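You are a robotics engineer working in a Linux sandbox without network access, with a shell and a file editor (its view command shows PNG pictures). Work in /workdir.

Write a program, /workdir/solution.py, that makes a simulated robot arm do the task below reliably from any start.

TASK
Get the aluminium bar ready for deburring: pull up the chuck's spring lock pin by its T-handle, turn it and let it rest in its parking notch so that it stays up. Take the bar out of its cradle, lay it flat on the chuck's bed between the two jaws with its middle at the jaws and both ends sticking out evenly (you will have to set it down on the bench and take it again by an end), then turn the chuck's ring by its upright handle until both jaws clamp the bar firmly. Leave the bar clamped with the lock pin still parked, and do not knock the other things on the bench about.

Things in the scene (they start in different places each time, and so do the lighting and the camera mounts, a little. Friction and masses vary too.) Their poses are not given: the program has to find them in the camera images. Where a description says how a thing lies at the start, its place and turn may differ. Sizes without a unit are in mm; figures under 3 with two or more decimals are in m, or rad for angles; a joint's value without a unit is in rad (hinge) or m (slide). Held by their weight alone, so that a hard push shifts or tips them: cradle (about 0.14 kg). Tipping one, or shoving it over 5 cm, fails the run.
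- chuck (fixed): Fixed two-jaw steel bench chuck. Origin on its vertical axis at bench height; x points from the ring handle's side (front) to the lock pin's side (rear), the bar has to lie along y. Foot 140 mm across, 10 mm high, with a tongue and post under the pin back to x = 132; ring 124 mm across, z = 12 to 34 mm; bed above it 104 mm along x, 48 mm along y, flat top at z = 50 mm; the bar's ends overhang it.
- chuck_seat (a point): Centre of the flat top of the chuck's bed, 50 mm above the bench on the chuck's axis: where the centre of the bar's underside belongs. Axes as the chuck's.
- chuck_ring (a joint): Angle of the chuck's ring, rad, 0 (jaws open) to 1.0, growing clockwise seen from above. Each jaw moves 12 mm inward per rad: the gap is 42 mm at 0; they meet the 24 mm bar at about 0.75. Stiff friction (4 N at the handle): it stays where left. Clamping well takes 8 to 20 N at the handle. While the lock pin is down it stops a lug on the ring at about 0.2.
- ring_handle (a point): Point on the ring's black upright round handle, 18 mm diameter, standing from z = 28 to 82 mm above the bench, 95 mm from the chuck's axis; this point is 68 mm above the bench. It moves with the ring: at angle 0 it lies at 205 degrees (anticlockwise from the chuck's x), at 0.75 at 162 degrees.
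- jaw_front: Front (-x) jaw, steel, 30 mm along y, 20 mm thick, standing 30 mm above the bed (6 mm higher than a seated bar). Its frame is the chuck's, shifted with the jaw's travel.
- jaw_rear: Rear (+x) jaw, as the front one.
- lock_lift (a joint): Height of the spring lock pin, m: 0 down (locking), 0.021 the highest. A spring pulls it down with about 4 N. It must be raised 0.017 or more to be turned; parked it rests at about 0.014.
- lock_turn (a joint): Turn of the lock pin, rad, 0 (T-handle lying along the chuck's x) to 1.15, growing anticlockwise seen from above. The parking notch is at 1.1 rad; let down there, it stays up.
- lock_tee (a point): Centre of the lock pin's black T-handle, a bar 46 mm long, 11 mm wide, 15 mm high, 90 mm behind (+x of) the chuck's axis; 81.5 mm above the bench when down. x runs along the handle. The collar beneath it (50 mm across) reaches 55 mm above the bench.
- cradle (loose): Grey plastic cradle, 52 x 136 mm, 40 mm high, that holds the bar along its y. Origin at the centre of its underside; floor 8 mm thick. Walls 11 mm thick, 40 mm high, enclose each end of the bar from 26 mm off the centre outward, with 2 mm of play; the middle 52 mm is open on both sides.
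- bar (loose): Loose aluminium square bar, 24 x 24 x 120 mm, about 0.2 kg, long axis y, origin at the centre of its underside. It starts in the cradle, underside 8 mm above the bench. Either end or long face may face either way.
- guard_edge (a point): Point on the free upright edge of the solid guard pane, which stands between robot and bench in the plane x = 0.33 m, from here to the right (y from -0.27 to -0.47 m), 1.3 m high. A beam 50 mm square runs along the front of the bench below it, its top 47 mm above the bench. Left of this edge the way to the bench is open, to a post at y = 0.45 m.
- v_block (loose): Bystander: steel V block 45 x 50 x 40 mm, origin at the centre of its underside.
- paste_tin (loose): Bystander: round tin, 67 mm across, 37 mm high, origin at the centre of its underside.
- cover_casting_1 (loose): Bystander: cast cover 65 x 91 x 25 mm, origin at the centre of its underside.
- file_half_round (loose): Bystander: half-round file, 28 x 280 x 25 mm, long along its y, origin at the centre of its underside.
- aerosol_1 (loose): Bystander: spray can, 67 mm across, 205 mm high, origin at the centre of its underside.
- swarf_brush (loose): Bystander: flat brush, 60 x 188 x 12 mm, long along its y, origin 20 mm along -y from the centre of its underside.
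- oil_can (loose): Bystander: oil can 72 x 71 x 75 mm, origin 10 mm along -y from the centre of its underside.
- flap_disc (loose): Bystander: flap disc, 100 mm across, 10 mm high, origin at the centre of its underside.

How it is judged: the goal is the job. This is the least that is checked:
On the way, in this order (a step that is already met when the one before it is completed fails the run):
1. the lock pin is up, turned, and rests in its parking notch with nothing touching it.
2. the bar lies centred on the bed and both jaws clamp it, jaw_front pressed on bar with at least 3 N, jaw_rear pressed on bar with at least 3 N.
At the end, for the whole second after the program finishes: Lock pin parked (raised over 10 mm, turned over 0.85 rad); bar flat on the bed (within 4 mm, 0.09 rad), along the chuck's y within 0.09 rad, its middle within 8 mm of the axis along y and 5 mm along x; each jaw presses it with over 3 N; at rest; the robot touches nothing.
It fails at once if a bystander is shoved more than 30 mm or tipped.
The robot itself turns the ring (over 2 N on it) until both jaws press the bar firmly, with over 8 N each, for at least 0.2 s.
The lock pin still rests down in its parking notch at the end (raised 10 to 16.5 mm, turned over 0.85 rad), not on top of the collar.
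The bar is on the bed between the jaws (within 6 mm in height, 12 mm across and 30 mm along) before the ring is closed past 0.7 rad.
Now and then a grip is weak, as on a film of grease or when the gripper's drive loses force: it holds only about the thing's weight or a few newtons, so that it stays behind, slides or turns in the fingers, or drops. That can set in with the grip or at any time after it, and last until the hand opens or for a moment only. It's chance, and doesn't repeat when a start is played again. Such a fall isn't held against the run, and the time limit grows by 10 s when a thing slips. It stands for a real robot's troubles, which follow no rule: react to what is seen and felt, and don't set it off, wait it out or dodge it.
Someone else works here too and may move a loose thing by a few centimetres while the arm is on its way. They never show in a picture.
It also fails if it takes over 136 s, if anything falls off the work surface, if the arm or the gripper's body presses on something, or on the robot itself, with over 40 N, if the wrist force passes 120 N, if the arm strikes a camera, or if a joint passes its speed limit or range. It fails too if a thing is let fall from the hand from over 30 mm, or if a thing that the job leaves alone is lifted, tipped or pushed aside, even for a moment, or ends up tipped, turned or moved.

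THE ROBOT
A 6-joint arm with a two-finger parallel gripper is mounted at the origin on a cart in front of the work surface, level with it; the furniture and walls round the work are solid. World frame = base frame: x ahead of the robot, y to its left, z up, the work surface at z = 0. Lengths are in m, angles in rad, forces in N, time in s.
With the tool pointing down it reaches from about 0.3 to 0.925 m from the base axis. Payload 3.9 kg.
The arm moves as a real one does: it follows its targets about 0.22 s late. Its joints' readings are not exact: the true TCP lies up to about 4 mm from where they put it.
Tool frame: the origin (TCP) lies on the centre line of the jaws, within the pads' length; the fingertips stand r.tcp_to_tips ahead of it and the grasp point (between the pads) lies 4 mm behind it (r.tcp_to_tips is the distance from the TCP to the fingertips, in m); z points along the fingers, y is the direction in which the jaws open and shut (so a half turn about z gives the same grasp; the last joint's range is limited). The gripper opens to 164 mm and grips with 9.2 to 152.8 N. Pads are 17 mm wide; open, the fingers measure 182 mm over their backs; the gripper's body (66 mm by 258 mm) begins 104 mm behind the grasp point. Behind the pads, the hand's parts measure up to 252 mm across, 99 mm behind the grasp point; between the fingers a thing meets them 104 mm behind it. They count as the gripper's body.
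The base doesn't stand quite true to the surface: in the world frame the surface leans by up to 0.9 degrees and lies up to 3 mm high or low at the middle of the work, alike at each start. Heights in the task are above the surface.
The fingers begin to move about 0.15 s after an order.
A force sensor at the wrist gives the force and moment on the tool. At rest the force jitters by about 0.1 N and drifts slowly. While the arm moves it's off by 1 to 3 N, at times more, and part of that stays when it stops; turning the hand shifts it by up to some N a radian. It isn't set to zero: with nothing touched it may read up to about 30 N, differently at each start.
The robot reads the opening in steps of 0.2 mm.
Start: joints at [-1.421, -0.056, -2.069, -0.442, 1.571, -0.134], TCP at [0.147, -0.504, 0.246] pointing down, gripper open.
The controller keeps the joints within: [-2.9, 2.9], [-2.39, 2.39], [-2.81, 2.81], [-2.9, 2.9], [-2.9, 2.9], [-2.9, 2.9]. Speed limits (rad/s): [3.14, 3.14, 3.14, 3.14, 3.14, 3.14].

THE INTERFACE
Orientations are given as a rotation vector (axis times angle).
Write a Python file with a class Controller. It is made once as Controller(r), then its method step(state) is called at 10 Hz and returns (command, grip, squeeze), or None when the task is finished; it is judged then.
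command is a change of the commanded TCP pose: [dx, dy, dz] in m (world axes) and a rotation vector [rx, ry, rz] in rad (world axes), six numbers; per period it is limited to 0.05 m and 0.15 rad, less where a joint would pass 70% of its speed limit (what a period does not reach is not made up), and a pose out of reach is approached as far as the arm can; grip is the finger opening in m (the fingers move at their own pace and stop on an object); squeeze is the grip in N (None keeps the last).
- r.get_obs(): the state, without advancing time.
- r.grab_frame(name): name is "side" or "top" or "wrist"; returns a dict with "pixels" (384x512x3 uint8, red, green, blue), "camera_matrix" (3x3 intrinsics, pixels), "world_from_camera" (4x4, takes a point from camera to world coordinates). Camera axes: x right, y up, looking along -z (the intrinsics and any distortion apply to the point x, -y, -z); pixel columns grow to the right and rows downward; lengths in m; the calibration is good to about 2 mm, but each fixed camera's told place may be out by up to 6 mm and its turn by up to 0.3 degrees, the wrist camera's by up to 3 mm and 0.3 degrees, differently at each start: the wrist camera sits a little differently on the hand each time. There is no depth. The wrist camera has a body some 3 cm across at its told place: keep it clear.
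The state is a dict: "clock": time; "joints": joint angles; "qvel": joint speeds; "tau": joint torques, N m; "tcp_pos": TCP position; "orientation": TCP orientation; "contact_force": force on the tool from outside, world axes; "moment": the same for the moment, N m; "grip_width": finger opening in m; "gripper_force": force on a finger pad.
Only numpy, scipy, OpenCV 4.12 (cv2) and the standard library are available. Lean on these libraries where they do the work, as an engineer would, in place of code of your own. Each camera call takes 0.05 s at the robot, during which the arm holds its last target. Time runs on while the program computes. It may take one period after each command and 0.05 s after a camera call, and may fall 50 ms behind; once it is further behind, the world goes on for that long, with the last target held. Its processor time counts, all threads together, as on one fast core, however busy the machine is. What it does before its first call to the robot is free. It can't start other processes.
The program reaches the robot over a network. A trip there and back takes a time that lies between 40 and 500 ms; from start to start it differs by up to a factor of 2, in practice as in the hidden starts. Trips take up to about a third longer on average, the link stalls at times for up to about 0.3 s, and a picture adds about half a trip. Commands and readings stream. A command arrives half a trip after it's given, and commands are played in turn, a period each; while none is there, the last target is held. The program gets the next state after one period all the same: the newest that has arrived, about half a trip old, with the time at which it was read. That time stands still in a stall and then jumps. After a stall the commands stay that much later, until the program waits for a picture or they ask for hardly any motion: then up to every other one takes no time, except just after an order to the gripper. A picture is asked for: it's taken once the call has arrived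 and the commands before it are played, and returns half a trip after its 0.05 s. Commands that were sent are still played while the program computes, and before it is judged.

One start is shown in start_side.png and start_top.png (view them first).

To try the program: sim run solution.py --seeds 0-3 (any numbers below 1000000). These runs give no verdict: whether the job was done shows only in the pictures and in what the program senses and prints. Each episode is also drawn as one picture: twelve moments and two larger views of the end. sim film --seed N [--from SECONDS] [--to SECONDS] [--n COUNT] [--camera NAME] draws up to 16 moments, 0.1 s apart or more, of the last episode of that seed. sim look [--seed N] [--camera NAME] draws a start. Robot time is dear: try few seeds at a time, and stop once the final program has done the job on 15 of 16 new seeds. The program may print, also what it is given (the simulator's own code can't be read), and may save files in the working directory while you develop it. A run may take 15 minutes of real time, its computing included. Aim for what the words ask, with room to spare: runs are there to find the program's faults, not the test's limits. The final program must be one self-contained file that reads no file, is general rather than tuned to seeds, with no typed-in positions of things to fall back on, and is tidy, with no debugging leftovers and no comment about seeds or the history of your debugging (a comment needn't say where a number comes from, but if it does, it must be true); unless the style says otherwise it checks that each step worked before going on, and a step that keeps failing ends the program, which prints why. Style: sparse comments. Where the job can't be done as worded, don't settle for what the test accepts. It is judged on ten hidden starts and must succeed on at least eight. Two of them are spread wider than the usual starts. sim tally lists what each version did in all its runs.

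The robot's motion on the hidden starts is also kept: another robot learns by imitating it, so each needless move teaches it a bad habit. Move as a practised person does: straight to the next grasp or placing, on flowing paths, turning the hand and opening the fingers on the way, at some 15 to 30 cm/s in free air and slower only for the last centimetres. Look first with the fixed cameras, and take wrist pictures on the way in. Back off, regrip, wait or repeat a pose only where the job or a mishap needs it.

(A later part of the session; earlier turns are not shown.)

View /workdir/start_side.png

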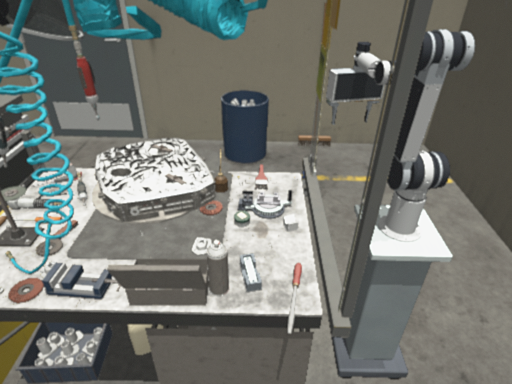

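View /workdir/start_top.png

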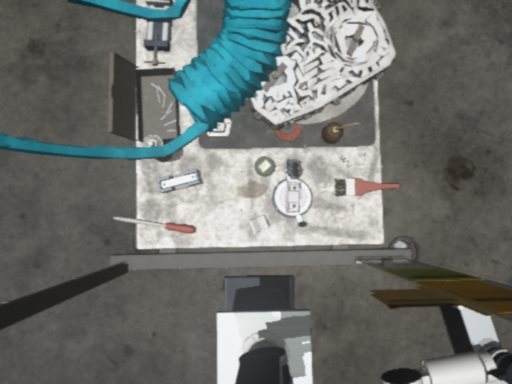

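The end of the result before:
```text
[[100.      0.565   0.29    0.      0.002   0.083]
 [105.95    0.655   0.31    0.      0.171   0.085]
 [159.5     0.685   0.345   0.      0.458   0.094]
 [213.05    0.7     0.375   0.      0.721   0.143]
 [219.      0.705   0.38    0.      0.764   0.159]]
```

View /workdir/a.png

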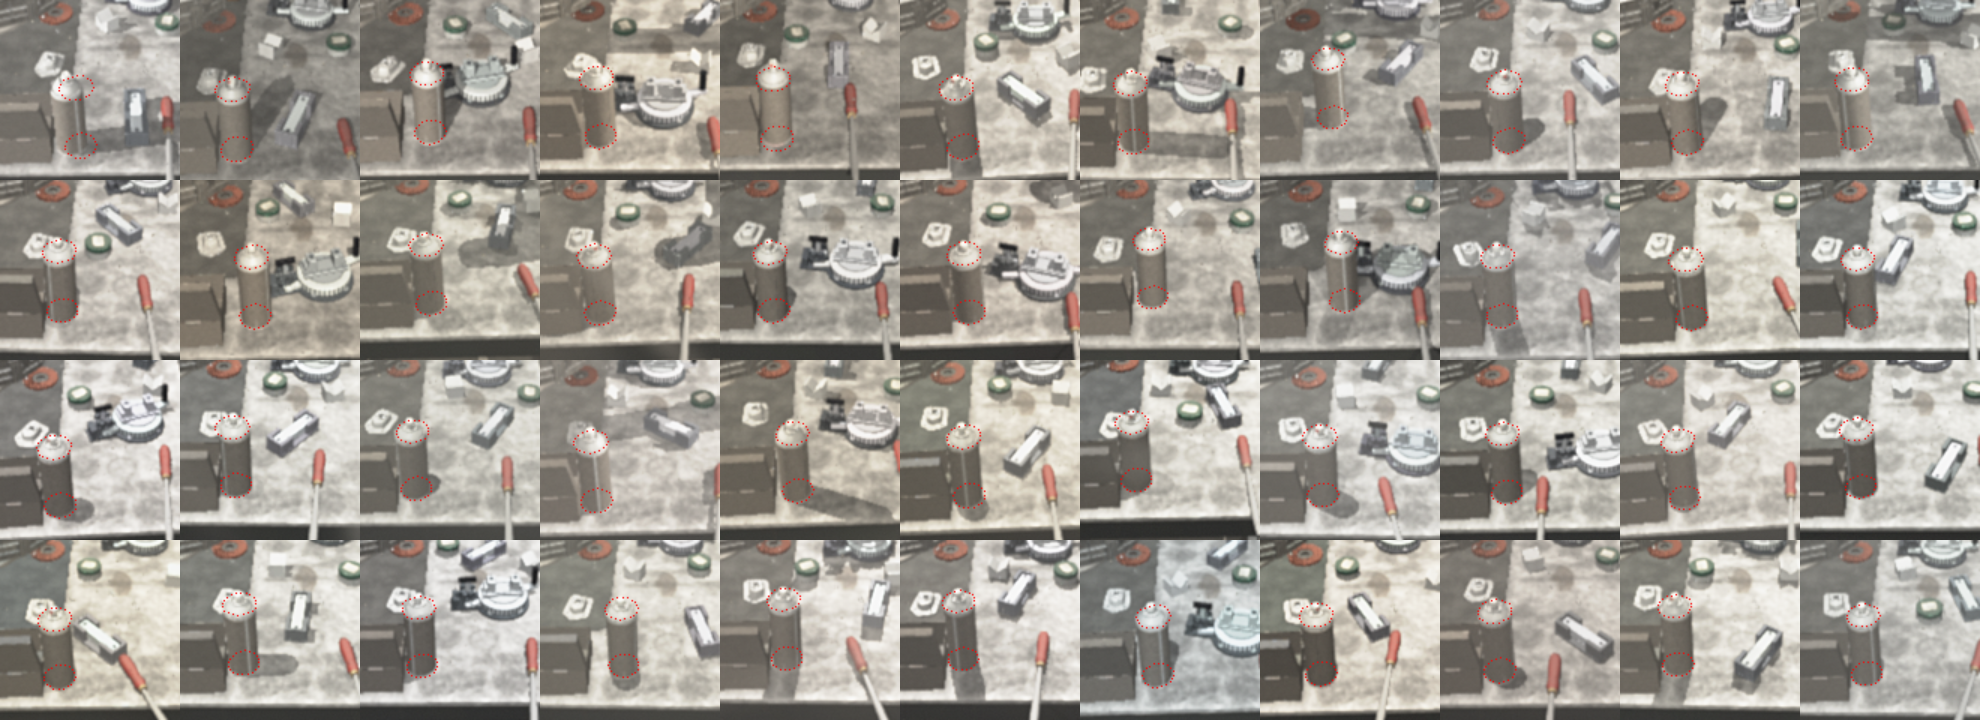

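```bash
cd /workdir; cat > head.py <<'E'
"""Park the chuck's lock pin, move the bar from its cradle to the chuck, and clamp it."""
E
cat > scene.py <<'E'


def dots(offsets, z, radius):
    return np.concatenate([circle(x, 0, z, radius, 16, bright=False) for x in offsets])


def tee_cloud():
    a = np.linspace(0, 2 * np.pi, 24, endpoint=False)
    y, z = (np.sign(c) * np.abs(c) ** 0.7 for c in (np.cos(a), np.sin(a)))
    return np.concatenate([np.c_[x + 0 * a, k * 5.5 * y, k * 8 * z]
                           for x, k in ((-22.7, 0.65), (-20.7, 1), (20.7, 1), (22.7, 0.65))]) * MM


def pad_edges(opening):
    strokes = []
    for side in (-1, 1):
        face, back = side * (opening / MM / 2 - 0.4), side * (opening / MM / 2 + 2.3)
        for line, step in (([(7.1, back, -43), (7.1, back, 3)], 3),
                           ([(6, face, 6), (-6, face, 6)], 1.5),
                           ([(-7.1, face, 4), (-7.1, face, -18)], 4),
                           ([(7.1, back - side * 0.7, 7), (7.1, face + side * 0.7, 7)], 0.4)):
            strokes.append(polyline(line[::-side], step))
    return np.concatenate(strokes)


def box_points(xs, ys, zs):
    return np.array(np.meshgrid(xs, ys, zs), float).reshape(3, -1).T * MM


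# The bar's frame here has its origin at the bar's centre and x along its length.
BAR_FACE = rectangle(59.7, 11.8, 12)
BAR_HOLES = dots((-50, 50), 12, 4.3)
BAR = np.concatenate([BAR_FACE, BAR_HOLES])
BAR_IN_CRADLE = np.concatenate([BAR_FACE, BAR_HOLES[::2], rectangle(68, 26, 10, False, 8)])
RIM = circle(0, 0, 31.5, 61.8, 90)
HUB = circle(0, 0, 37, 46.5, 60, bright=False)
HUB = HUB[np.abs(HUB[:, 0, 1]) > 0.033]
SLOTS = np.concatenate([polyline([(-46 * s, y, 50), (46 * s, y, 50)])
                        for s, y in ((1, 20.5), (-1, 17.5), (-1, -20.5), (1, -17.5))])
SCREW = dots([0], 80, 5.7)
TEE = tee_cloud()
HANDLE = np.concatenate([circle(0, 0, z, r, 24)[:, 0] for z, r in ((-40, 8.8), (12, 8.8), (14, 7))])
CHUCK_FROM_AFAR = np.concatenate([
    RIM[::2], circle(0, 0, 10, 70, 40, bright=False), circle(-89, -33, 70, 9, 12, bright=False),
    polyline([(70, 22, 50), (131, 22, 50), (131, -22, 50), (70, -22, 50)])])
HAND = np.concatenate([box_points((-33, 0, 33), np.linspace(-129, 129, 14), (-103, -135, -170, -205)),
                       box_points((66, 97), (-16, 16), (-210,))])

BAR_HALF = 0.012
BED = 0.050
PIN_PARKED, PIN_RAISED, PIN_NOTCH = 0.014, 0.0195, 1.1
RING_MEETS_BAR = 0.75
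GUARD_X, GUARD_EDGE_Y, POST_Y = 0.33, -0.27, 0.45
CAN_RADIUS, CAN_HEIGHT = 0.0335, 0.205

WORK_CENTRE, WORK_HALF = np.array([0.55, 0.0, 0.0]), np.array([0.2, 0.4])
MAP_CELL = 0.004
MAP_CORNER = WORK_CENTRE[:2] - WORK_HALF
MAP_SHAPE = np.round(2 * WORK_HALF / MAP_CELL).astype(int).tolist()

UP = np.array([0, 0, 1.0, 0, 0])
END_GRIP = 0.042
CARRY_HEIGHT = 0.135
PERIOD, SPEED, ACCELERATION = 0.1, 0.28, 0.7
METRES_PER_UNIT = np.array([1, 1, 1, 0.21, 0.25])


class Failure(Exception):
    """The job can't go on."""


class Mishap(Exception):
    """A step went wrong and may be tried again."""


class Chuck:
    """The chuck's pose and joints, as last seen."""

    def __init__(self, x, y, z, yaw):
        self.params = np.array([x, y, z, yaw, 0, 0, 0.08, 0, 0])

    yaw = property(lambda self: self.params[3])
    ring = property(lambda self: self.params[6])
    turn = property(lambda self: self.params[7])
    lift = property(lambda self: self.params[8])
    frame = property(lambda self: pose(self.params[:3], *self.params[3:6]))

    @staticmethod
    def frames(params):
        base, (ring, turn, lift) = pose(params[:3], *params[3:6]), params[6:]
        jaw = 0.031 - 0.012 * ring
        return [base, base, base, base @ pose((-jaw, 0, 0)), base @ pose((jaw, 0, 0)),
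                base @ pose((0.09, 0, 0.0815 + lift), turn), base @ pose(Chuck.handle(ring))]

    @staticmethod
    def handle(ring):
        return 0.095 * unit(np.radians(205) - ring) + (0, 0, 0.068)

    def at(self, point):
        return apply(self.frame, point)

    def fit(self, view, start, spread, reaches=(5, 3, 2, 2)):
        """Returns the fitted parameters and the shares found of body, T-handle and ring handle."""
        parts = [RIM, HUB, SLOTS, SCREW, SCREW, TEE, HANDLE]
        params, found = view.fit(self.frames, parts, start, np.array(spread), reaches)
        return params, np.mean(found[:3]), found[5], found[6]


def bar_frame(bar):
    """A bar's pose is (x, y, z, yaw, pitch)."""
    return pose(bar[:3], bar[3], bar[4])


def fit_bar(view, guess, spread=(0.005, 0.005, 0.004, 0.05, 0.01), reaches=(5, 3, 2, 2)):
    bar, (face, holes) = view.fit(lambda b: [bar_frame(b)] * 2, [BAR_FACE, BAR_HOLES],
                                  np.array(guess), np.array(spread), reaches)
    return bar, 0.6 * face + 0.4 * holes


def find_can(top, side):
    """Place of the spray can: a plain dark wall under a bright dome."""
    x, y = np.meshgrid(np.arange(0.42, 0.80, 0.005), np.arange(-0.42, 0.43, 0.005))
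    spots = np.c_[x.ravel(), y.ravel(), np.zeros(x.size)]
    heights = np.arange(0.01, 0.16, 0.02)
    score = 0
    for view, weight in ((top, 0.3), (side, 1.0)):
        image = cv2.GaussianBlur(np.log(view.gray + 10), (0, 0), 1.0)
        toward = (view.camera[:3, 3] - spots) * (1, 1, 0)
        toward /= np.linalg.norm(toward, axis=1, keepdims=True)
        across = np.cross(toward, (0, 0, 1))

        def shade(angle, radius, z):
            at = spots + radius * (np.cos(angle) * toward + np.sin(angle) * across) + (0, 0, z)
            return cv2.remap(image, view.project(at).astype(np.float32)[None], None, cv2.INTER_LINEAR)

        steps = [shade(a, 0.039, z) - shade(a, 0.028, z) for a in (-1.57, 1.57) for z in heights]
        steps += [shade(a, 0.041, 0) - shade(a, CAN_RADIUS, 0.008) for a in np.linspace(-1, 1, 5)]
        steps += [shade(a, 0.029, 0.176) - shade(a, CAN_RADIUS, 0.158) for a in np.linspace(-1.2, 1.2, 11)]
        wall = np.diff([[shade(a, CAN_RADIUS, z) for a in (-0.7, 0, 0.7)] for z in heights], axis=0)
        score += weight * (np.tanh(np.array(steps) / 0.25).mean(0) - np.tanh(np.abs(wall) / 0.15).mean((0, 1)))
    return spots[score.argmax()]


def clutter_map(top, side):
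    """How strongly each cell of the bench shows an outline, from 0 to 2."""
    total = 0
    for view in (top, side):
        image = cv2.GaussianBlur(np.log(view.rgb.astype(np.float32) + 20), (0, 0), 0.6)
        edges = cv2.morphologyEx(image, cv2.MORPH_GRADIENT, np.ones((3, 3))).max(2)
        flat = view.rectify(edges, MAP_CORNER, MAP_SHAPE, 0.012, MAP_CELL)
        total += np.clip((flat / (np.percentile(flat, 35) + 0.01) - 2) / 1.5, 0, 1)
    return np.float32(total)


def mark(cells, points):
    hull = cv2.convexHull(np.int32(np.round((points[:, :2] - MAP_CORNER) / MAP_CELL)))
    cv2.fillConvexPoly(cells, hull, 3)


# A hand pose is (x, y, z, heading, tilt). The heading points to the camera's side of the
# hand, and a positive tilt leans the hand that way.

def tool_frame(hand):
    return pose(hand[:3], hand[3], hand[4], np.pi)


def backed_off(hand, distance):
    return np.r_[apply(tool_frame(hand), (0, 0, -distance)), hand[3:]]


def raised_to(hand, z):
    return np.r_[hand[:2], z, hand[3:]]


def reachable(hand):
    """Whether the last joint can give this heading."""
    return abs(np.arctan2(hand[1], hand[0]) - 0.14 - hand[3]) < 2.7


def timed_path(waypoints, speed, blend, landing):
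    """One pose per period through rounded corners; landing is the time constant of the final slow-down."""
    points = np.array(waypoints) * METRES_PER_UNIT
    points = points[np.r_[True, np.linalg.norm(np.diff(points, axis=0), axis=1) > 1e-6]]
    if len(points) < 2:
        return []
    corners = [points[:1]]
    t = np.linspace(0, 1, 25)[:, None]
    for i in range(1, len(points) - 1):
        legs = points[i - 1] - points[i], points[i + 1] - points[i]
        shares = 0.6 if i == 1 else 0.5, 0.6 if i == len(points) - 2 else 0.5
        a, b = (leg * min(share, blend / np.linalg.norm(leg)) for leg, share in zip(legs, shares))
        corners.append(points[i] + (1 - t) ** 2 * a + t ** 2 * b)
    curve = np.concatenate(corners + [points[-1:]])
    along = np.r_[0, np.cumsum(np.linalg.norm(np.diff(curve, axis=0), axis=1))]
    s, ds = np.linspace(0, along[-1], max(8, int(along[-1] / 0.002)), retstep=True)
    curve = np.stack([np.interp(s, along, c) for c in curve.T], 1)
    bend = np.linalg.norm(np.gradient(np.gradient(curve, ds, axis=0), ds, axis=0), axis=1)
    limit = np.minimum(speed, np.sqrt(1.5 * ACCELERATION / (bend + 1e-6)))
    limit = np.minimum(limit, 0.02 + (s[-1] - s) / landing)
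    limit[[0, -1]] = 0
    v = np.sqrt((limit ** 2 + 2 * ACCELERATION * np.abs(s[:, None] - s)).min(1))
    times = np.r_[0, np.cumsum(2 * ds / (v[1:] + v[:-1]))]
    ticks = np.linspace(0, times[-1], int(np.ceil(times[-1] / PERIOD)) + 1)[1:]
    return np.stack([np.interp(ticks, times, c) for c in curve.T], 1) / METRES_PER_UNIT
E
cat > ctl.py <<'E'


class Controller:
    def __init__(self, r):
        self.r = r
        self.state = r.get_obs()
        self.commanded = Rotation.from_rotvec(self.state["orientation"])
        forward = self.commanded.apply((1, 0, 0))
        self.hand = np.r_[self.state["tcp_pos"], np.arctan2(forward[1], forward[0]), 0]
        self.opening, self.squeeze = self.state["grip_width"], 40.0
        self.script = self.job()

    def step(self, state):
        self.state = state
        try:
            return next(self.script), self.opening, self.squeeze
        except StopIteration:
            return None
        except Failure as failure:
            print(f"Stopped: {failure}")
            return None

    def command(self, hand):
        rotation = Rotation.from_matrix(tool_frame(hand)[:3, :3])
        change = np.r_[hand[:3] - self.hand[:3], (rotation * self.commanded.inv()).as_rotvec()]
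        self.hand, self.commanded = np.array(hand), rotation
        return change

    def move(self, *waypoints, speed=SPEED, blend=0.06, landing=0.05, watch=None):
        for hand in timed_path([self.hand, *waypoints], speed, blend, landing):
            if watch:
                watch()
            yield self.command(hand)

    def hold(self, periods, until=lambda: False):
        for _ in range(periods):
            if until():
                return
            yield np.zeros(6)

    def settle(self):
        yield from self.hold(15, lambda: np.abs(self.state["qvel"]).max() < 0.02
                             and np.linalg.norm(self.state["tcp_pos"] - self.hand[:3]) < 0.0015)

    def survey(self):
        top, side, wrist = (View(self.r.grab_frame(name)) for name in ("top", "side", "wrist"))
        self.calibrate(wrist)
        place, score = top.search(CHUCK_FROM_AFAR, WORK_CENTRE, WORK_HALF, np.arange(-1, 1.01, 0.1), 0.003)
        self.chuck = Chuck(*place)
        top.hide(self.chuck.at(RIM[:, 0]))
        place, s2 = top.search(BAR_IN_CRADLE, WORK_CENTRE + (0, 0, 0.02), WORK_HALF, np.arange(0, np.pi, 0.09), 0.003)
        self.bar = np.r_[place, 0]
        self.can = find_can(top, side)
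        self.clutter = clutter_map(top, side)
        print('survey', self.chuck.params[:4], score, self.bar, s2, self.can)

    def calibrate(self, view):
        """Find how the wrist camera really sits on the hand, from the finger pads."""
        self.told_mount = np.linalg.inv(tool_frame(self.hand)) @ view.camera
        tool = np.eye(4); tool[:3, :3] = Rotation.from_rotvec(self.state['orientation']).as_matrix(); tool[:3, 3] = self.state['tcp_pos']
        self.told_mount = np.linalg.inv(tool) @ view.camera
        def shifted(error):
            return self.told_mount @ pose(error[:3], *error[3:])
        error, (found,) = view.fit(lambda e: [view.camera @ np.linalg.inv(shifted(e))],
                                   [pad_edges(self.state["grip_width"])], np.zeros(6),
                                   np.array([0.002] * 3 + [0.003] * 3), (9, 6, 3, 2, 2))
        self.mount = shifted(error)
        print('calib', error * 1000, found)

    def look(self):
        view = View(self.r.grab_frame("wrist"))
        self.state = self.r.get_obs()
        view.tool = view.camera @ np.linalg.inv(self.told_mount)
        view.camera = view.tool @ self.mount
        half = self.state["grip_width"] / MM / 2
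        view.hide(apply(view.tool, box_points((-33, 35), (-160, 160), (-107, -170))))
        for side in (-1, 1):
            view.hide(apply(view.tool, np.r_[box_points((-9, 9), side * (half + np.array([-1, 9])), (9,)),
                                             box_points((-9, 12), side * (half + np.array([-1, 18])), (-100,))]))
            view.hide(apply(view.tool, box_points((0, 24), side * (half + np.array([0, 64])), (-96,))))
        return view

    def job(self):
        self.survey()
        ch = self.chuck
        self.opening = 0.032
        hover = np.r_[ch.at((0.02, 0, 0.18)), ch.yaw, 0]
        a = np.arctan2(GUARD_EDGE_Y, GUARD_X)
        yield from self.move(np.r_[0.27 * unit(a - 0.35)[:2], 0.24, a - 0.3, 0], np.r_[0.28 * unit(a + 0.45)[:2], 0.23, a + 0.4, 0], hover, blend=0.1)
        v = self.look()
        place, sc = v.search(np.concatenate([RIM, HUB, SLOTS]), ch.params[:3], 0.03, ch.yaw + np.arange(-0.2, 0.21, 0.04), 0.0015)
        ch.params[:4] = place
        ch.params, *f = ch.fit(v, ch.params, (.005, .005, .004, .05, .006, .006, .1, .03, 1e-4))
        print('chuck', ch.params * 1000, sc, f)
        g = np.r_[ch.at((0.09, 0, 0.080)), ch.yaw + ch.turn, 0]
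        yield from self.move(backed_off(g, 0.05), g, landing=0.2)
        yield from self.hold(1)
        self.opening = 0
        yield from self.hold(12)
        top = g + PIN_RAISED * UP
        yield from self.move(top, speed=0.05)
        yield from self.hold(10)
        for i in range(3):
            yield from self.move(self.hand + 0.001 * UP)
            yield from self.hold(7)
        yield from self.move(top)
        top[3] = ch.yaw + 1.115
        yield from self.move(top, speed=0.2)
        yield from self.hold(10)
        for i in range(4):
            yield from self.move(self.hand - 0.0018 * UP)
            yield from self.hold(7)
        self.opening = 0.032
        yield from self.hold(8)
        yield from self.move(self.hand + 0.06 * UP)
        v = self.look()
        p = ch.params.copy(); p[7:] = 1.1, 0.014
        print('pin', ch.fit(v, p, (.002, .002, .002, .005, .002, .002, .01, .1, .003)))
        self.opening = 0.044
        b = self.bar
        h = self.hand[3] + wrap(b[3] - self.hand[3], np.pi)
        yield from self.move(np.r_[b[:2] - 0.02 * unit(h)[:2], CARRY_HEIGHT, h, 0])
        v = self.look()
        place, sc = v.search(BAR, b[:3], 0.07, h + np.arange(-0.6, 0.61, 0.05), 0.002)
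        b, f = fit_bar(v, np.r_[place, 0])
        print('bar', b * 1000, sc, f)
        g = b + 0.002 * UP; g[4] = 0
        yield from self.move(backed_off(g, 0.06), g, landing=0.2)
        yield from self.hold(1)
        self.opening, self.squeeze = 0, 60
        yield from self.hold(12)
        yield from self.move(g + 0.1 * UP)
        v = self.look()
        yield from self.hold(8)
        yield from self.move(g + 0.002 * UP, landing=0.2)
        yield from self.hold(8)
        for i in range(5):
            yield from self.move(self.hand - 0.001 * UP)
            yield from self.hold(7)
        yield from self.move(g)
        self.opening = 0.044
        yield from self.hold(8)
        yield from self.move(g + 0.13 * UP)
        for dh, z in ((-1.2, .17), (-0.1, .19), (1.5, .17)):
            yield from self.move(np.r_[ch.at((0, 0, z)) - 0.02 * unit(ch.yaw + dh), ch.yaw + dh, 0])
            v = self.look()
E
cat > dev.py <<'E'


import pickle, time, traceback
np.set_printoptions(precision=3, suppress=True, linewidth=200)
class _R:
    def __init__(s, r, owner): s.r, s.o, s.tcp_to_tips = r, owner, r.tcp_to_tips
    def get_obs(s): return s.r.get_obs()
    def grab_frame(s, n):
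        f = s.r.grab_frame(n); s.o._pics.append((n, f, s.r.get_obs())); return f
_Base = Controller
class Controller(_Base):
    def __init__(s, r):
        s._pics, s._log = [], []
        super().__init__(_R(r, s))
    def step(s, st):
        try: c = super().step(st)
        except Exception: print(traceback.format_exc()); c = None
        g, where = s.script, []
        while g is not None and getattr(g, 'gi_frame', None): where.append(g.gi_frame.f_code.co_name); g = g.gi_yieldfrom
        s._log.append((st, s.hand.copy(), s.opening, '/'.join(where[1:])))
        if c is None:
            n = 'd/run_%d.pkl' % (time.time() * 1000); print(n)
            pickle.dump((s._log, s._pics, {k: getattr(s, k, None) for k in ('mount', 'told_mount', 'clutter', 'can')}), open(n, 'wb'))
        return c
E
cat > mk.sh <<'E'
cat head.py vis.py scene.py ctl.py > solution.py; cat solution.py dev.py > trial.py
E
cat > show.py <<'E'
import pickle,sys,glob,numpy as np
np.set_printoptions(precision=2,suppress=True,linewidth=200,sign=' ',floatmode='fixed')
f=sorted(glob.glob('d/run_*'))[int(sys.argv[1])];L,P,X=pickle.load(open(f,'rb'))
a,b=float(sys.argv[2]),float(sys.argv[3]);k=int(sys.argv[4]) if len(sys.argv)>4 else 1
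L=[l for l in L if a<=l[0]['clock']<=b];F0,M0=L[0][0]['contact_force'],L[0][0]['moment']
for st,h,g,w in L[::k]:
    print('%.2f z%.1f h%.2f'%(st['clock'],h[2]*1000,h[3]),(st['tcp_pos']-h[:3])*1000,'F',st['contact_force']-F0,'M',st['moment']-M0,'w%.1f f%.0f'%(st['grip_width']*1000,st['gripper_force']),w[-30:])
E
sh mk.sh; sim run trial.py --seeds 1; python3 show.py -1 6 40 2
```

```text
seed 1: ran (44.83 s, 0.64 s of it while the program computed)
  peaks (forces smoothed over 0.04 s; joint_speed as a share of its limit): {'wrist_N': 33.37, 'joint_speed': 0.45}
  printed:
    calib [ 0.963 -0.431 -1.411  0.617 -0.638  0.217] 0.875
    survey [0.505 0.153 0.    0.2  ] 0.7641161680221558 [ 0.583 -0.15   0.02   1.53   0.   ] 0.6346250772476196 [0.67 0.36 0.  ]
    chuck [502.78  144.946  -1.79  161.255   0.115  -0.21   24.474   0.978   0.002] 0.6591570377349854 [np.float64(0.9689102564102564), np.float64(0.8771929824561403), np.float64(0.0)]
    pin (array([ 0.504,  0.144, -0.001,  0.161,  0.001, -0.   ,  0.026,  1.118,  0.013]), np.float64(0.8948509485094851), np.float64(0.9821428571428571), np.float64(0.0))
    bar [ 586.53  -162.654   19.042 1556.871   -0.099] 0.6008813977241516 0.9777777777777777
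    d/run_1799216501224.pkl
seed 1 drawn, picture: /workdir/pics/film_4_1.png
1 run
6.58 z171.9 h0.19 [-11.09  -1.06   8.53] F [ 0.00  0.00  0.00] M [ 0.00  0.00  0.00] w32.0 f0 move
6.76 z147.1 h0.18 [-41.24  -1.78  33.30] F [ 0.20 -0.15  0.00] M [-0.01  0.02  0.00] w32.0 f0 move
6.97 z109.1 h0.16 [-65.48  -2.54  71.11] F [-0.28 -0.18  0.24] M [ 0.00  0.03  0.00] w32.0 f0 move
7.17 z87.5 h0.16 [-60.37  -1.70  88.01] F [-1.63  0.12  0.31] M [-0.00  0.11 -0.01] w32.0 f0 move
7.38 z79.7 h0.16 [-37.86  -0.72  78.13] F [-1.09 -0.71  1.22] M [-0.01  0.04 -0.01] w32.0 f0 move
7.58 z78.2 h0.16 [-11.55   0.15  47.38] F [ 0.83 -0.54 -0.33] M [-0.01 -0.14 -0.00] w32.0 f0 hold
7.78 z78.2 h0.16 [-1.06  0.54 20.41] F [ 0.82 -0.55  0.09] M [ 0.00 -0.08  0.00] w32.0 f0 hold
7.97 z78.2 h0.16 [ 0.17  0.27  6.47] F [ 0.68 -0.49 -0.22] M [-0.01  0.00  0.00] w32.0 f0 hold
8.18 z78.2 h0.16 [ 0.22  0.02  1.70] F [ 0.21 -0.11  0.17] M [-0.01  0.01 -0.01] w32.0 f0 hold
8.36 z78.2 h0.16 [ 0.18 -0.07  0.74] F [ 0.20 -0.60  0.03] M [-0.01  0.01  0.00] w15.9 f0 hold
8.57 z78.2 h0.16 [ 0.26 -0.03  0.64] F [-1.48  1.23  2.64] M [ 0.45  0.39  0.03] w10.8 f40 hold
8.77 z78.2 h0.16 [ 0.27 -0.03  0.63] F [-1.29  1.01  4.66] M [ 0.45  0.44  0.02] w10.8 f40 hold
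8.97 z85.5 h0.16 [ 0.29 -0.02 -6.70] F [-1.77  1.29  5.46] M [ 0.45  0.47  0.02] w10.8 f40 move
9.17 z95.3 h0.16 [  0.28  -0.02 -16.45] F [-1.79  1.04  5.53] M [ 0.45  0.47  0.01] w10.8 f40 move
9.37 z97.7 h0.16 [  0.28  -0.02 -18.89] F [-1.37  1.18  5.70] M [ 0.45  0.47  0.02] w10.8 f40 hold
9.57 z97.7 h0.16 [ -0.77  -0.19 -16.52] F [ 6.86  2.95 -4.37] M [ 0.81 -2.02 -0.00] w10.8 f40 hold
9.78 z97.7 h0.16 [-0.71 -0.17 -8.20] F [ 5.85  1.88 -4.57] M [ 0.68 -1.94 -0.02] w10.8 f40 hold
9.97 z97.7 h0.16 [-0.68 -0.19 -2.62] F [ 6.14  1.74 -5.70] M [ 0.60 -1.95 -0.03] w10.8 f40 hold
10.18 z97.7 h0.16 [-0.71 -0.19 -1.39] F [ 6.79  1.64 -5.37] M [ 0.59 -2.06 -0.03] w10.8 f40 hold
10.36 z98.7 h0.16 [-0.72 -0.19 -2.20] F [ 6.86  1.62 -5.62] M [ 0.61 -2.08 -0.03] w10.8 f40 move
10.57 z98.7 h0.16 [-0.72 -0.19 -2.16] F [ 6.95  1.55 -5.67] M [ 0.59 -2.08 -0.03] w10.8 f40 hold
10.78 z98.7 h0.16 [-0.72 -0.19 -2.17] F [ 7.07  1.43 -5.74] M [ 0.60 -2.08 -0.02] w10.8 f40 hold
10.97 z98.7 h0.16 [-0.72 -0.20 -1.74] F [ 7.15  1.51 -5.19] M [ 0.59 -2.09 -0.03] w10.8 f40 hold
11.17 z99.7 h0.16 [-0.72 -0.20 -2.28] F [ 7.39  1.37 -5.66] M [ 0.58 -2.11 -0.02] w10.8 f40 move
11.37 z99.7 h0.16 [-0.72 -0.19 -2.18] F [ 7.19  1.56 -5.73] M [ 0.60 -2.07 -0.03] w10.8 f40 hold
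11.57 z99.7 h0.16 [-0.72 -0.18 -2.17] F [ 7.11  1.46 -6.07] M [ 0.60 -2.09 -0.02] w10.8 f40 hold
11.78 z99.7 h0.16 [-0.73 -0.19 -1.76] F [ 7.24  1.70 -5.88] M [ 0.58 -2.11 -0.00] w10.8 f40 hold
11.97 z100.7 h0.16 [-0.72 -0.19 -2.29] F [ 7.25  1.18 -5.80] M [ 0.58 -2.09 -0.03] w10.8 f40 move
12.18 z100.7 h0.16 [-0.72 -0.19 -2.19] F [ 6.91  1.19 -5.85] M [ 0.57 -2.10 -0.03] w10.8 f40 hold
12.38 z100.7 h0.16 [-0.72 -0.19 -2.17] F [ 7.16  1.20 -5.90] M [ 0.58 -2.12 -0.03] w10.8 f40 hold
12.56 z100.7 h0.16 [-0.72 -0.19 -1.82] F [ 7.40  1.31 -5.71] M [ 0.57 -2.13 -0.04] w10.8 f40 hold
12.78 z99.2 h0.16 [-0.71 -0.18  0.23] F [ 6.99  1.62 -5.53] M [ 0.57 -2.12 -0.02] w10.8 f40 move
12.97 z97.7 h0.18 [-0.72 -0.19  1.80] F [ 7.17  1.37 -5.67] M [ 0.56 -2.14 -0.02] w10.8 f40 move
13.18 z97.7 h0.30 [-0.72 -0.19  1.82] F [ 7.01  1.49 -5.66] M [ 0.56 -2.14 -0.02] w10.8 f40 move
13.38 z97.7 h0.49 [-0.60 -0.17  1.82] F [ 5.81  1.60 -5.10] M [ 0.51 -1.76 -0.01] w10.8 f40 move
13.57 z97.7 h0.67 [-0.33 -0.14  0.52] F [ 3.13  0.87 -5.39] M [ 0.37 -0.92 -0.02] w10.8 f40 move
13.78 z97.7 h0.86 [-0.27 -0.22  0.12] F [ 3.37  0.76 -5.79] M [ 0.25 -0.81 -0.02] w10.8 f40 move
13.97 z97.7 h1.04 [-0.20 -0.40  0.08] F [ 2.58  0.93 -5.46] M [ 0.13 -0.88 -0.01] w10.8 f40 move
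14.17 z97.7 h1.21 [-0.12 -0.60  0.10] F [ 4.04  0.15 -4.13] M [-0.02 -1.08 -0.02] w10.8 f40 move
14.38 z97.7 h1.28 [-0.01 -0.79  0.15] F [ 3.70 -0.16 -5.11] M [-0.15 -1.36 -0.02] w10.8 f40 move
14.57 z97.7 h1.28 [ 0.09 -0.95  0.21] F [ 5.08  0.44 -5.56] M [-0.24 -1.80 -0.02] w10.8 f40 hold
14.78 z97.7 h1.28 [ 0.21 -1.08  0.27] F [ 6.96 -0.43 -5.98] M [-0.28 -2.24  0.01] w10.8 f40 hold
14.97 z97.7 h1.28 [ 0.28 -1.13  0.32] F [ 6.98 -0.61 -5.20] M [-0.26 -2.52  0.03] w10.8 f40 hold
15.16 z97.7 h1.28 [ 0.30 -1.14  0.32] F [ 7.32 -0.69 -5.27] M [-0.25 -2.59  0.02] w10.8 f40 hold
15.38 z97.7 h1.28 [ 0.31 -1.15  0.33] F [ 7.49 -0.84 -5.64] M [-0.25 -2.61  0.01] w10.8 f40 hold
15.57 z95.9 h1.28 [ 0.31 -1.15  2.13] F [ 7.43 -0.67 -5.73] M [-0.26 -2.61  0.01] w10.8 f40 move
15.77 z95.9 h1.28 [ 0.30 -1.14  2.13] F [ 7.64 -0.60 -5.58] M [-0.26 -2.61  0.02] w10.8 f40 hold
15.96 z95.9 h1.28 [ 0.31 -1.15  2.14] F [ 7.05 -0.70 -5.58] M [-0.27 -2.57  0.03] w10.8 f40 hold
16.18 z95.9 h1.28 [ 0.56 -1.11  1.35] F [ 4.68 -1.06 -5.41] M [-0.35 -1.80  0.02] w10.8 f40 hold
16.36 z95.0 h1.28 [ 0.55 -1.11  1.64] F [ 4.72 -0.95 -5.46] M [-0.34 -1.79  0.02] w10.8 f40 move
16.57 z94.1 h1.28 [ 0.56 -1.10  2.41] F [ 4.52 -0.97 -5.30] M [-0.35 -1.78  0.03] w10.8 f40 hold
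16.77 z94.1 h1.28 [ 0.56 -1.11  2.39] F [ 4.77 -1.08 -5.39] M [-0.34 -1.80  0.02] w10.8 f40 hold
16.97 z94.1 h1.28 [ 0.57 -1.11  2.02] F [ 4.55 -1.14 -4.99] M [-0.33 -1.74  0.02] w10.8 f40 hold
17.17 z94.1 h1.28 [ 0.55 -1.11  0.93] F [ 4.57 -0.93 -5.19] M [-0.32 -1.79  0.02] w10.8 f40 hold
17.37 z92.3 h1.28 [ 0.56 -1.11  2.45] F [ 4.91 -0.81 -5.35] M [-0.33 -1.76  0.03] w10.8 f40 move
17.57 z92.3 h1.28 [ 0.56 -1.10  2.40] F [ 4.47 -0.62 -5.16] M [-0.32 -1.74  0.03] w10.8 f40 hold
17.77 z92.3 h1.28 [ 0.56 -1.10  2.36] F [ 4.39 -0.74 -5.04] M [-0.31 -1.73  0.03] w10.8 f40 hold
17.97 z92.3 h1.28 [ 0.56 -1.10  1.40] F [ 4.87 -0.32 -5.09] M [-0.29 -1.74  0.03] w10.8 f40 hold
18.17 z91.4 h1.28 [ 0.55 -1.10  1.64] F [ 4.59 -0.62 -4.93] M [-0.29 -1.75  0.03] w10.8 f40 move
18.38 z90.5 h1.28 [ 0.58 -1.10  2.44] F [ 4.29 -0.74 -4.18] M [-0.29 -1.63  0.04] w10.8 f40 hold
18.57 z90.5 h1.28 [ 0.58 -1.10  2.43] F [ 4.27 -0.45 -4.37] M [-0.30 -1.60  0.03] w10.8 f40 hold
18.77 z90.5 h1.28 [ 0.80 -1.07  2.34] F [-0.72 -1.78  4.70] M [-0.56 -0.23  0.05] w10.8 f40 hold
18.98 z90.5 h1.28 [ 1.21 -1.03  2.26] F [-11.00  -4.72  20.22] M [-1.26  2.85  0.08] w10.8 f40 hold
19.17 z90.5 h1.28 [ 1.41 -1.00  2.25] F [-9.75 -5.03 19.67] M [-1.30  2.56  0.07] w10.8 f40 hold
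19.36 z90.5 h1.28 [ 1.43 -1.00  2.26] F [-10.35  -4.97  20.00] M [-1.32  2.73  0.07] w10.8 f40 hold
19.57 z90.5 h1.28 [ 1.42 -0.99  2.24] F [-10.30  -5.13  20.30] M [-1.34  2.75  0.08] w10.8 f40 hold
19.77 z90.5 h1.28 [ 0.27 -0.79  0.50] F [-1.17 -0.42 -0.65] M [-0.10 -0.00  0.05] w27.6 f0 hold
19.96 z103.9 h1.28 [  0.13  -0.66 -13.10] F [-1.40 -0.16 -0.13] M [-0.08 -0.01  0.05] w31.8 f0 move
20.17 z137.1 h1.28 [  0.01  -0.51 -46.46] F [-1.36 -0.18 -0.46] M [-0.08 -0.02  0.06] w32.0 f0 move
20.37 z150.5 h1.28 [ -0.18  -0.30 -59.92] F [-1.04 -0.40 -0.05] M [-0.08 -0.04  0.06] w32.0 f0 move
21.21 z149.9 h1.29 [ 0.22 13.52 -0.33] F [-0.66 -0.11 -0.30] M [-0.10 -0.02  0.05] w32.0 f0 move
21.41 z147.9 h1.32 [  1.43  54.59   2.46] F [-0.71  0.10 -0.49] M [-0.08 -0.02  0.05] w32.0 f0 move
21.61 z145.3 h1.36 [   3.10  109.59    5.40] F [-1.24  0.43 -0.09] M [-0.04 -0.02  0.06] w32.0 f0 move
21.80 z142.8 h1.40 [   4.88  157.38    8.19] F [-0.64  2.03  0.47] M [ 0.06 -0.01  0.05] w43.2 f0 move
22.01 z140.2 h1.45 [   5.78  181.83    9.12] F [-0.79  1.73 -0.73] M [ 0.03 -0.03  0.06] w43.9 f0 move
22.21 z137.6 h1.49 [   6.50  189.71    9.53] F [-0.37  0.70 -0.17] M [-0.05 -0.02  0.08] w43.9 f0 move
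22.40 z135.6 h1.52 [   6.40  179.44    9.05] F [-1.54  0.80 -0.27] M [-0.10 -0.01  0.08] w43.9 f0 move
22.60 z135.0 h1.53 [   5.50  138.41    7.98] F [-0.50  1.14  0.88] M [-0.10 -0.04  0.08] w43.9 f0 move
23.52 z123.3 h1.54 [-0.87 -0.96 12.14] F [-0.91  0.16 -0.23] M [-0.10 -0.02  0.11] w43.9 f0 move
23.72 z88.0 h1.55 [-3.28 -5.53 47.31] F [-1.22  0.27 -0.27] M [-0.08 -0.04  0.10] w43.9 f0 move
23.92 z48.0 h1.56 [-4.34 -7.28 86.89] F [-1.56  0.22 -0.22] M [-0.06  0.01  0.10] w43.9 f0 move
24.10 z29.4 h1.56 [-2.91 -7.47 99.47] F [-2.08 -0.54  1.31] M [-0.12 -0.02  0.10] w43.9 f0 move
24.32 z22.4 h1.56 [-0.99 -4.18 77.78] F [-0.57 -1.30  1.02] M [-0.08 -0.02  0.10] w43.9 f0 move
24.51 z21.0 h1.56 [ 0.07 -1.77 43.88] F [-0.19  0.16 -1.39] M [-0.07 -0.03  0.10] w43.9 f0 hold
24.72 z21.0 h1.56 [ 0.03 -0.90 17.42] F [-1.38  0.67 -0.93] M [-0.09 -0.02  0.11] w43.9 f0 hold
24.92 z21.0 h1.56 [ 0.10 -0.46  5.56] F [-1.26  0.39 -0.61] M [-0.09 -0.04  0.10] w43.9 f0 hold
25.10 z21.0 h1.56 [ 0.14 -0.23  1.59] F [-0.82  0.16 -0.27] M [-0.09 -0.04  0.10] w43.9 f0 hold
25.32 z21.0 h1.56 [ 0.15 -0.19  0.62] F [ 0.61 -0.32 -0.62] M [-0.20 -0.79  0.08] w25.4 f2 hold
25.51 z21.0 h1.56 [ 0.25 -0.25  0.63] F [-1.73  1.09  3.44] M [ 0.04  0.28  0.10] w23.6 f60 hold
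25.72 z21.0 h1.56 [ 0.28 -0.27  0.62] F [-2.70  1.36  5.53] M [ 0.13  0.46  0.10] w23.6 f60 hold
25.92 z33.6 h1.56 [  0.29  -0.27 -11.89] F [-2.39  1.02  5.46] M [ 0.11  0.42  0.09] w23.6 f60 move
26.11 z71.0 h1.56 [  0.29  -0.27 -49.38] F [-2.57  0.97  5.60] M [ 0.12  0.43  0.09] w23.6 f60 move
26.32 z108.5 h1.56 [  0.29  -0.27 -86.87] F [-2.41  0.96  5.67] M [ 0.11  0.42  0.08] w23.6 f60 move
26.51 z121.0 h1.56 [ -1.61   0.50 -95.08] F [-1.79  0.52 -4.34] M [-0.08 -0.03  0.10] w23.6 f60 move
27.35 z121.0 h1.56 [-0.30 -0.04 -1.16] F [-1.42  0.03 -1.59] M [-0.08 -0.03  0.10] w23.6 f60 hold
27.55 z121.0 h1.56 [-0.17 -0.09 -0.18] F [-1.35  0.03 -2.15] M [-0.10 -0.02  0.10] w23.6 f60 hold
27.74 z121.0 h1.56 [-0.06 -0.14  0.13] F [-1.52  0.08 -1.76] M [-0.08 -0.02  0.10] w23.6 f60 hold
27.93 z121.0 h1.56 [-0.01 -0.15  0.24] F [-1.26  0.39 -2.08] M [-0.10 -0.03  0.11] w23.6 f60 hold
28.15 z108.4 h1.56 [ 0.01 -0.16 12.94] F [-1.09  0.44 -1.99] M [-0.10 -0.02  0.09] w23.6 f60 move
28.35 z71.0 h1.56 [ 0.02 -0.16 50.37] F [-1.26  0.30 -2.05] M [-0.08 -0.02  0.08] w23.6 f60 move
28.55 z39.7 h1.56 [ 0.02 -0.17 81.64] F [-1.47  0.03 -2.27] M [-0.09 -0.02  0.09] w23.6 f60 move
28.75 z27.0 h1.56 [ 1.24 -0.66 88.65] F [-1.44 -0.12  0.12] M [-0.10 -0.04  0.09] w23.6 f60 move
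28.95 z23.0 h1.56 [ 1.13 -0.61 65.62] F [-1.49  0.25 -1.00] M [-0.10 -0.03  0.10] w23.6 f60 move
29.15 z23.0 h1.56 [ 0.63 -0.41 31.92] F [-1.17  0.26 -2.95] M [-0.09 -0.02  0.09] w23.6 f60 hold
29.33 z23.0 h1.56 [ 0.32 -0.30 12.85] F [-1.94 -0.68 -2.62] M [-0.10 -0.02  0.10] w23.6 f60 hold
29.54 z23.0 h1.56 [ 0.21 -0.24  3.44] F [-0.98  0.17 -2.04] M [-0.09 -0.03  0.09] w23.6 f60 hold
29.74 z23.0 h1.56 [ 0.18 -0.22  1.01] F [-1.32  0.10 -1.83] M [-0.08 -0.04  0.10] w23.6 f60 hold
29.94 z22.0 h1.56 [ 0.11 -0.21  1.51] F [-1.29  0.06 -1.67] M [-0.08 -0.02  0.11] w23.6 f60 hold
30.14 z22.0 h1.56 [ 0.06 -0.18  1.37] F [-1.53 -0.06 -1.75] M [-0.09 -0.02  0.10] w23.6 f60 hold
30.34 z22.0 h1.56 [ 0.05 -0.18  1.29] F [-1.43  0.29 -1.70] M [-0.07 -0.01  0.11] w23.6 f60 hold
30.54 z22.0 h1.56 [ 0.01 -0.17  0.56] F [-1.02  0.26 -1.75] M [-0.08 -0.03  0.10] w23.6 f60 hold
30.75 z21.0 h1.56 [ 0.03 -0.16  1.34] F [-1.31  0.41 -1.77] M [-0.09 -0.02  0.10] w23.6 f60 hold
30.95 z21.0 h1.56 [ 0.02 -0.17  1.31] F [-1.19  0.48 -1.88] M [-0.08 -0.03  0.10] w23.6 f60 hold
31.14 z21.0 h1.56 [ 0.04 -0.18  1.28] F [-1.35  0.35 -1.88] M [-0.09 -0.02  0.09] w23.6 f60 hold
31.34 z21.0 h1.56 [ 0.09 -0.19  0.65] F [-1.71  0.17  0.20] M [-0.05  0.08  0.11] w23.6 f60 hold
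31.55 z20.0 h1.56 [ 0.26 -0.26  1.63] F [-2.04  0.35  2.94] M [ 0.04  0.25  0.12] w23.6 f60 hold
31.74 z20.0 h1.56 [ 0.28 -0.26  1.62] F [-2.47  0.45  4.89] M [ 0.08  0.38  0.08] w23.6 f60 hold
31.94 z20.0 h1.56 [ 0.31 -0.29  1.62] F [-2.96  0.81  6.31] M [ 0.13  0.48  0.11] w23.6 f60 hold
32.15 z20.0 h1.56 [ 0.88 -0.50  1.59] F [-4.11  1.30 12.87] M [ 0.31  0.81  0.11] w23.6 f60 hold
32.35 z19.0 h1.56 [ 1.03 -0.57  2.58] F [-4.31  1.48 14.08] M [ 0.33  0.90  0.11] w23.6 f60 hold
32.54 z19.0 h1.56 [ 1.04 -0.58  2.58] F [-4.59  1.77 14.67] M [ 0.39  1.00  0.11] w23.6 f60 hold
32.74 z19.0 h1.56 [ 1.08 -0.59  2.58] F [-4.44  1.38 15.03] M [ 0.37  0.94  0.12] w23.6 f60 hold
32.95 z19.0 h1.56 [ 1.64 -0.82  2.56] F [-5.84  2.34 21.80] M [ 0.57  1.29  0.10] w23.6 f60 hold
33.14 z18.0 h1.56 [ 1.80 -0.88  3.56] F [-6.15  2.28 22.62] M [ 0.59  1.36  0.11] w23.6 f60 hold
33.35 z18.0 h1.56 [ 1.81 -0.90  3.55] F [-6.63  2.57 23.15] M [ 0.67  1.53  0.11] w23.6 f60 hold
33.55 z18.0 h1.56 [ 1.87 -0.91  3.55] F [-6.15  2.77 23.94] M [ 0.63  1.42  0.11] w23.6 f60 hold
33.75 z18.0 h1.56 [ 2.40 -1.12  3.52] F [-8.13  3.26 30.54] M [ 0.87  2.00  0.13] w23.6 f60 hold
33.94 z21.0 h1.56 [ 2.55 -1.18  0.52] F [-8.59  3.49 31.67] M [ 0.89  2.10  0.12] w23.6 f60 move
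34.15 z21.0 h1.56 [ 2.57 -1.19  0.51] F [-8.64  3.45 32.08] M [ 0.92  2.19  0.13] w23.6 f60 hold
34.34 z21.0 h1.56 [ 2.58 -1.19  0.52] F [-8.94  3.42 32.34] M [ 0.94  2.21  0.13] w23.6 f60 hold
34.55 z21.0 h1.56 [ 1.93 -0.94  0.61] F [ 1.29 -1.35 13.06] M [-0.42 -0.70  0.09] w23.6 f60 hold
34.73 z21.0 h1.56 [-0.15 -0.09 -0.74] F [-1.38  0.07 -0.49] M [-0.08 -0.03  0.11] w38.4 f0 hold
34.94 z34.0 h1.56 [ -0.15  -0.09 -13.17] F [-1.31 -0.21 -0.18] M [-0.09 -0.03  0.09] w43.9 f0 move
35.14 z72.7 h1.56 [ -0.10  -0.12 -51.56] F [-1.10  0.09 -0.15] M [-0.08 -0.03  0.10] w43.9 f0 move
35.35 z122.0 h1.56 [  -0.14   -0.10 -100.60] F [-1.21 -0.04 -0.46] M [-0.09 -0.04  0.10] w43.9 f0 move
35.55 z147.7 h1.56 [  -1.03    0.27 -119.82] F [-1.40  0.05 -1.83] M [-0.09  0.01  0.10] w43.9 f0 move
35.75 z151.1 h1.54 [  0.26  -1.84 -95.76] F [-0.72 -0.48 -1.23] M [-0.09 -0.04  0.09] w43.9 f0 move
35.94 z151.9 h1.43 [  5.24 -16.28 -54.22] F [-1.28  0.18  1.68] M [-0.07 -0.04  0.09] w43.9 f0 move
36.15 z153.3 h1.22 [ 12.83 -42.71 -18.76] F [-1.70  0.32  0.53] M [-0.08 -0.03  0.10] w43.9 f0 move
36.35 z154.8 h0.99 [ 20.11 -69.84  -6.62] F [-0.94 -0.81  0.40] M [-0.12 -0.05  0.10] w43.9 f0 move
36.55 z156.3 h0.77 [ 26.56 -89.59  -4.16] F [-0.89 -0.31 -0.47] M [-0.17 -0.05  0.08] w43.9 f0 move
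36.74 z157.8 h0.54 [ 28.69 -98.02  -4.60] F [-0.63 -0.22 -0.15] M [-0.11 -0.02  0.06] w43.9 f0 move
36.95 z159.3 h0.32 [ 28.99 -98.42  -4.47] F [-1.20 -0.12  0.47] M [-0.07 -0.02  0.03] w43.9 f0 move
37.13 z160.7 h0.09 [  29.79 -100.94   -4.58] F [-0.88 -0.30 -1.01] M [-0.06  0.01  0.02] w43.9 f0 move
37.35 z162.2 h-0.14 [ 29.15 -98.57  -4.45] F [-0.16  0.80 -0.40] M [-0.03  0.02  0.01] w43.9 f0 move
37.55 z163.7 h-0.36 [ 29.23 -98.51  -4.41] F [ 0.19  0.11 -0.43] M [-0.02  0.02 -0.01] w43.9 f0 move
37.75 z165.2 h-0.59 [ 29.64 -98.49  -4.11] F [ 0.77 -0.34 -1.01] M [-0.01  0.01 -0.01] w43.9 f0 move
37.95 z166.7 h-0.81 [ 29.64 -98.38  -4.11] F [-1.13 -0.26  0.28] M [ 0.01  0.01  0.01] w43.9 f0 move
38.15 z167.8 h-0.98 [ 27.57 -91.15  -3.74] F [-0.09 -0.04  0.09] M [ 0.01 -0.00  0.03] w43.9 f0 move
38.34 z168.2 h-1.04 [ 21.77 -71.04  -2.67] F [ 0.43 -1.43  0.50] M [ 0.03 -0.02  0.06] w43.9 f0 move
39.19 z169.3 h-0.98 [ 0.51  0.38 -0.98] F [ 0.12 -1.29  0.28] M [ 0.05 -0.06  0.15] w43.9 f0 move
39.40 z172.5 h-0.80 [ 2.11  3.72 -4.09] F [-0.07 -1.50  0.13] M [ 0.05 -0.06  0.14] w43.9 f0 move
39.60 z177.1 h-0.55 [ 4.35  7.97 -8.58] F [-0.16 -1.98  0.09] M [ 0.04 -0.05  0.14] w43.9 f0 move
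39.79 z181.6 h-0.30 [  6.21  12.09 -12.46] F [ 0.23 -1.02 -0.34] M [ 0.08 -0.06  0.13] w43.9 f0 move
39.98 z185.8 h-0.07 [  7.40  14.27 -14.19] F [-0.13 -1.97 -0.90] M [ 0.06 -0.06  0.11] w43.9 f0 move
```

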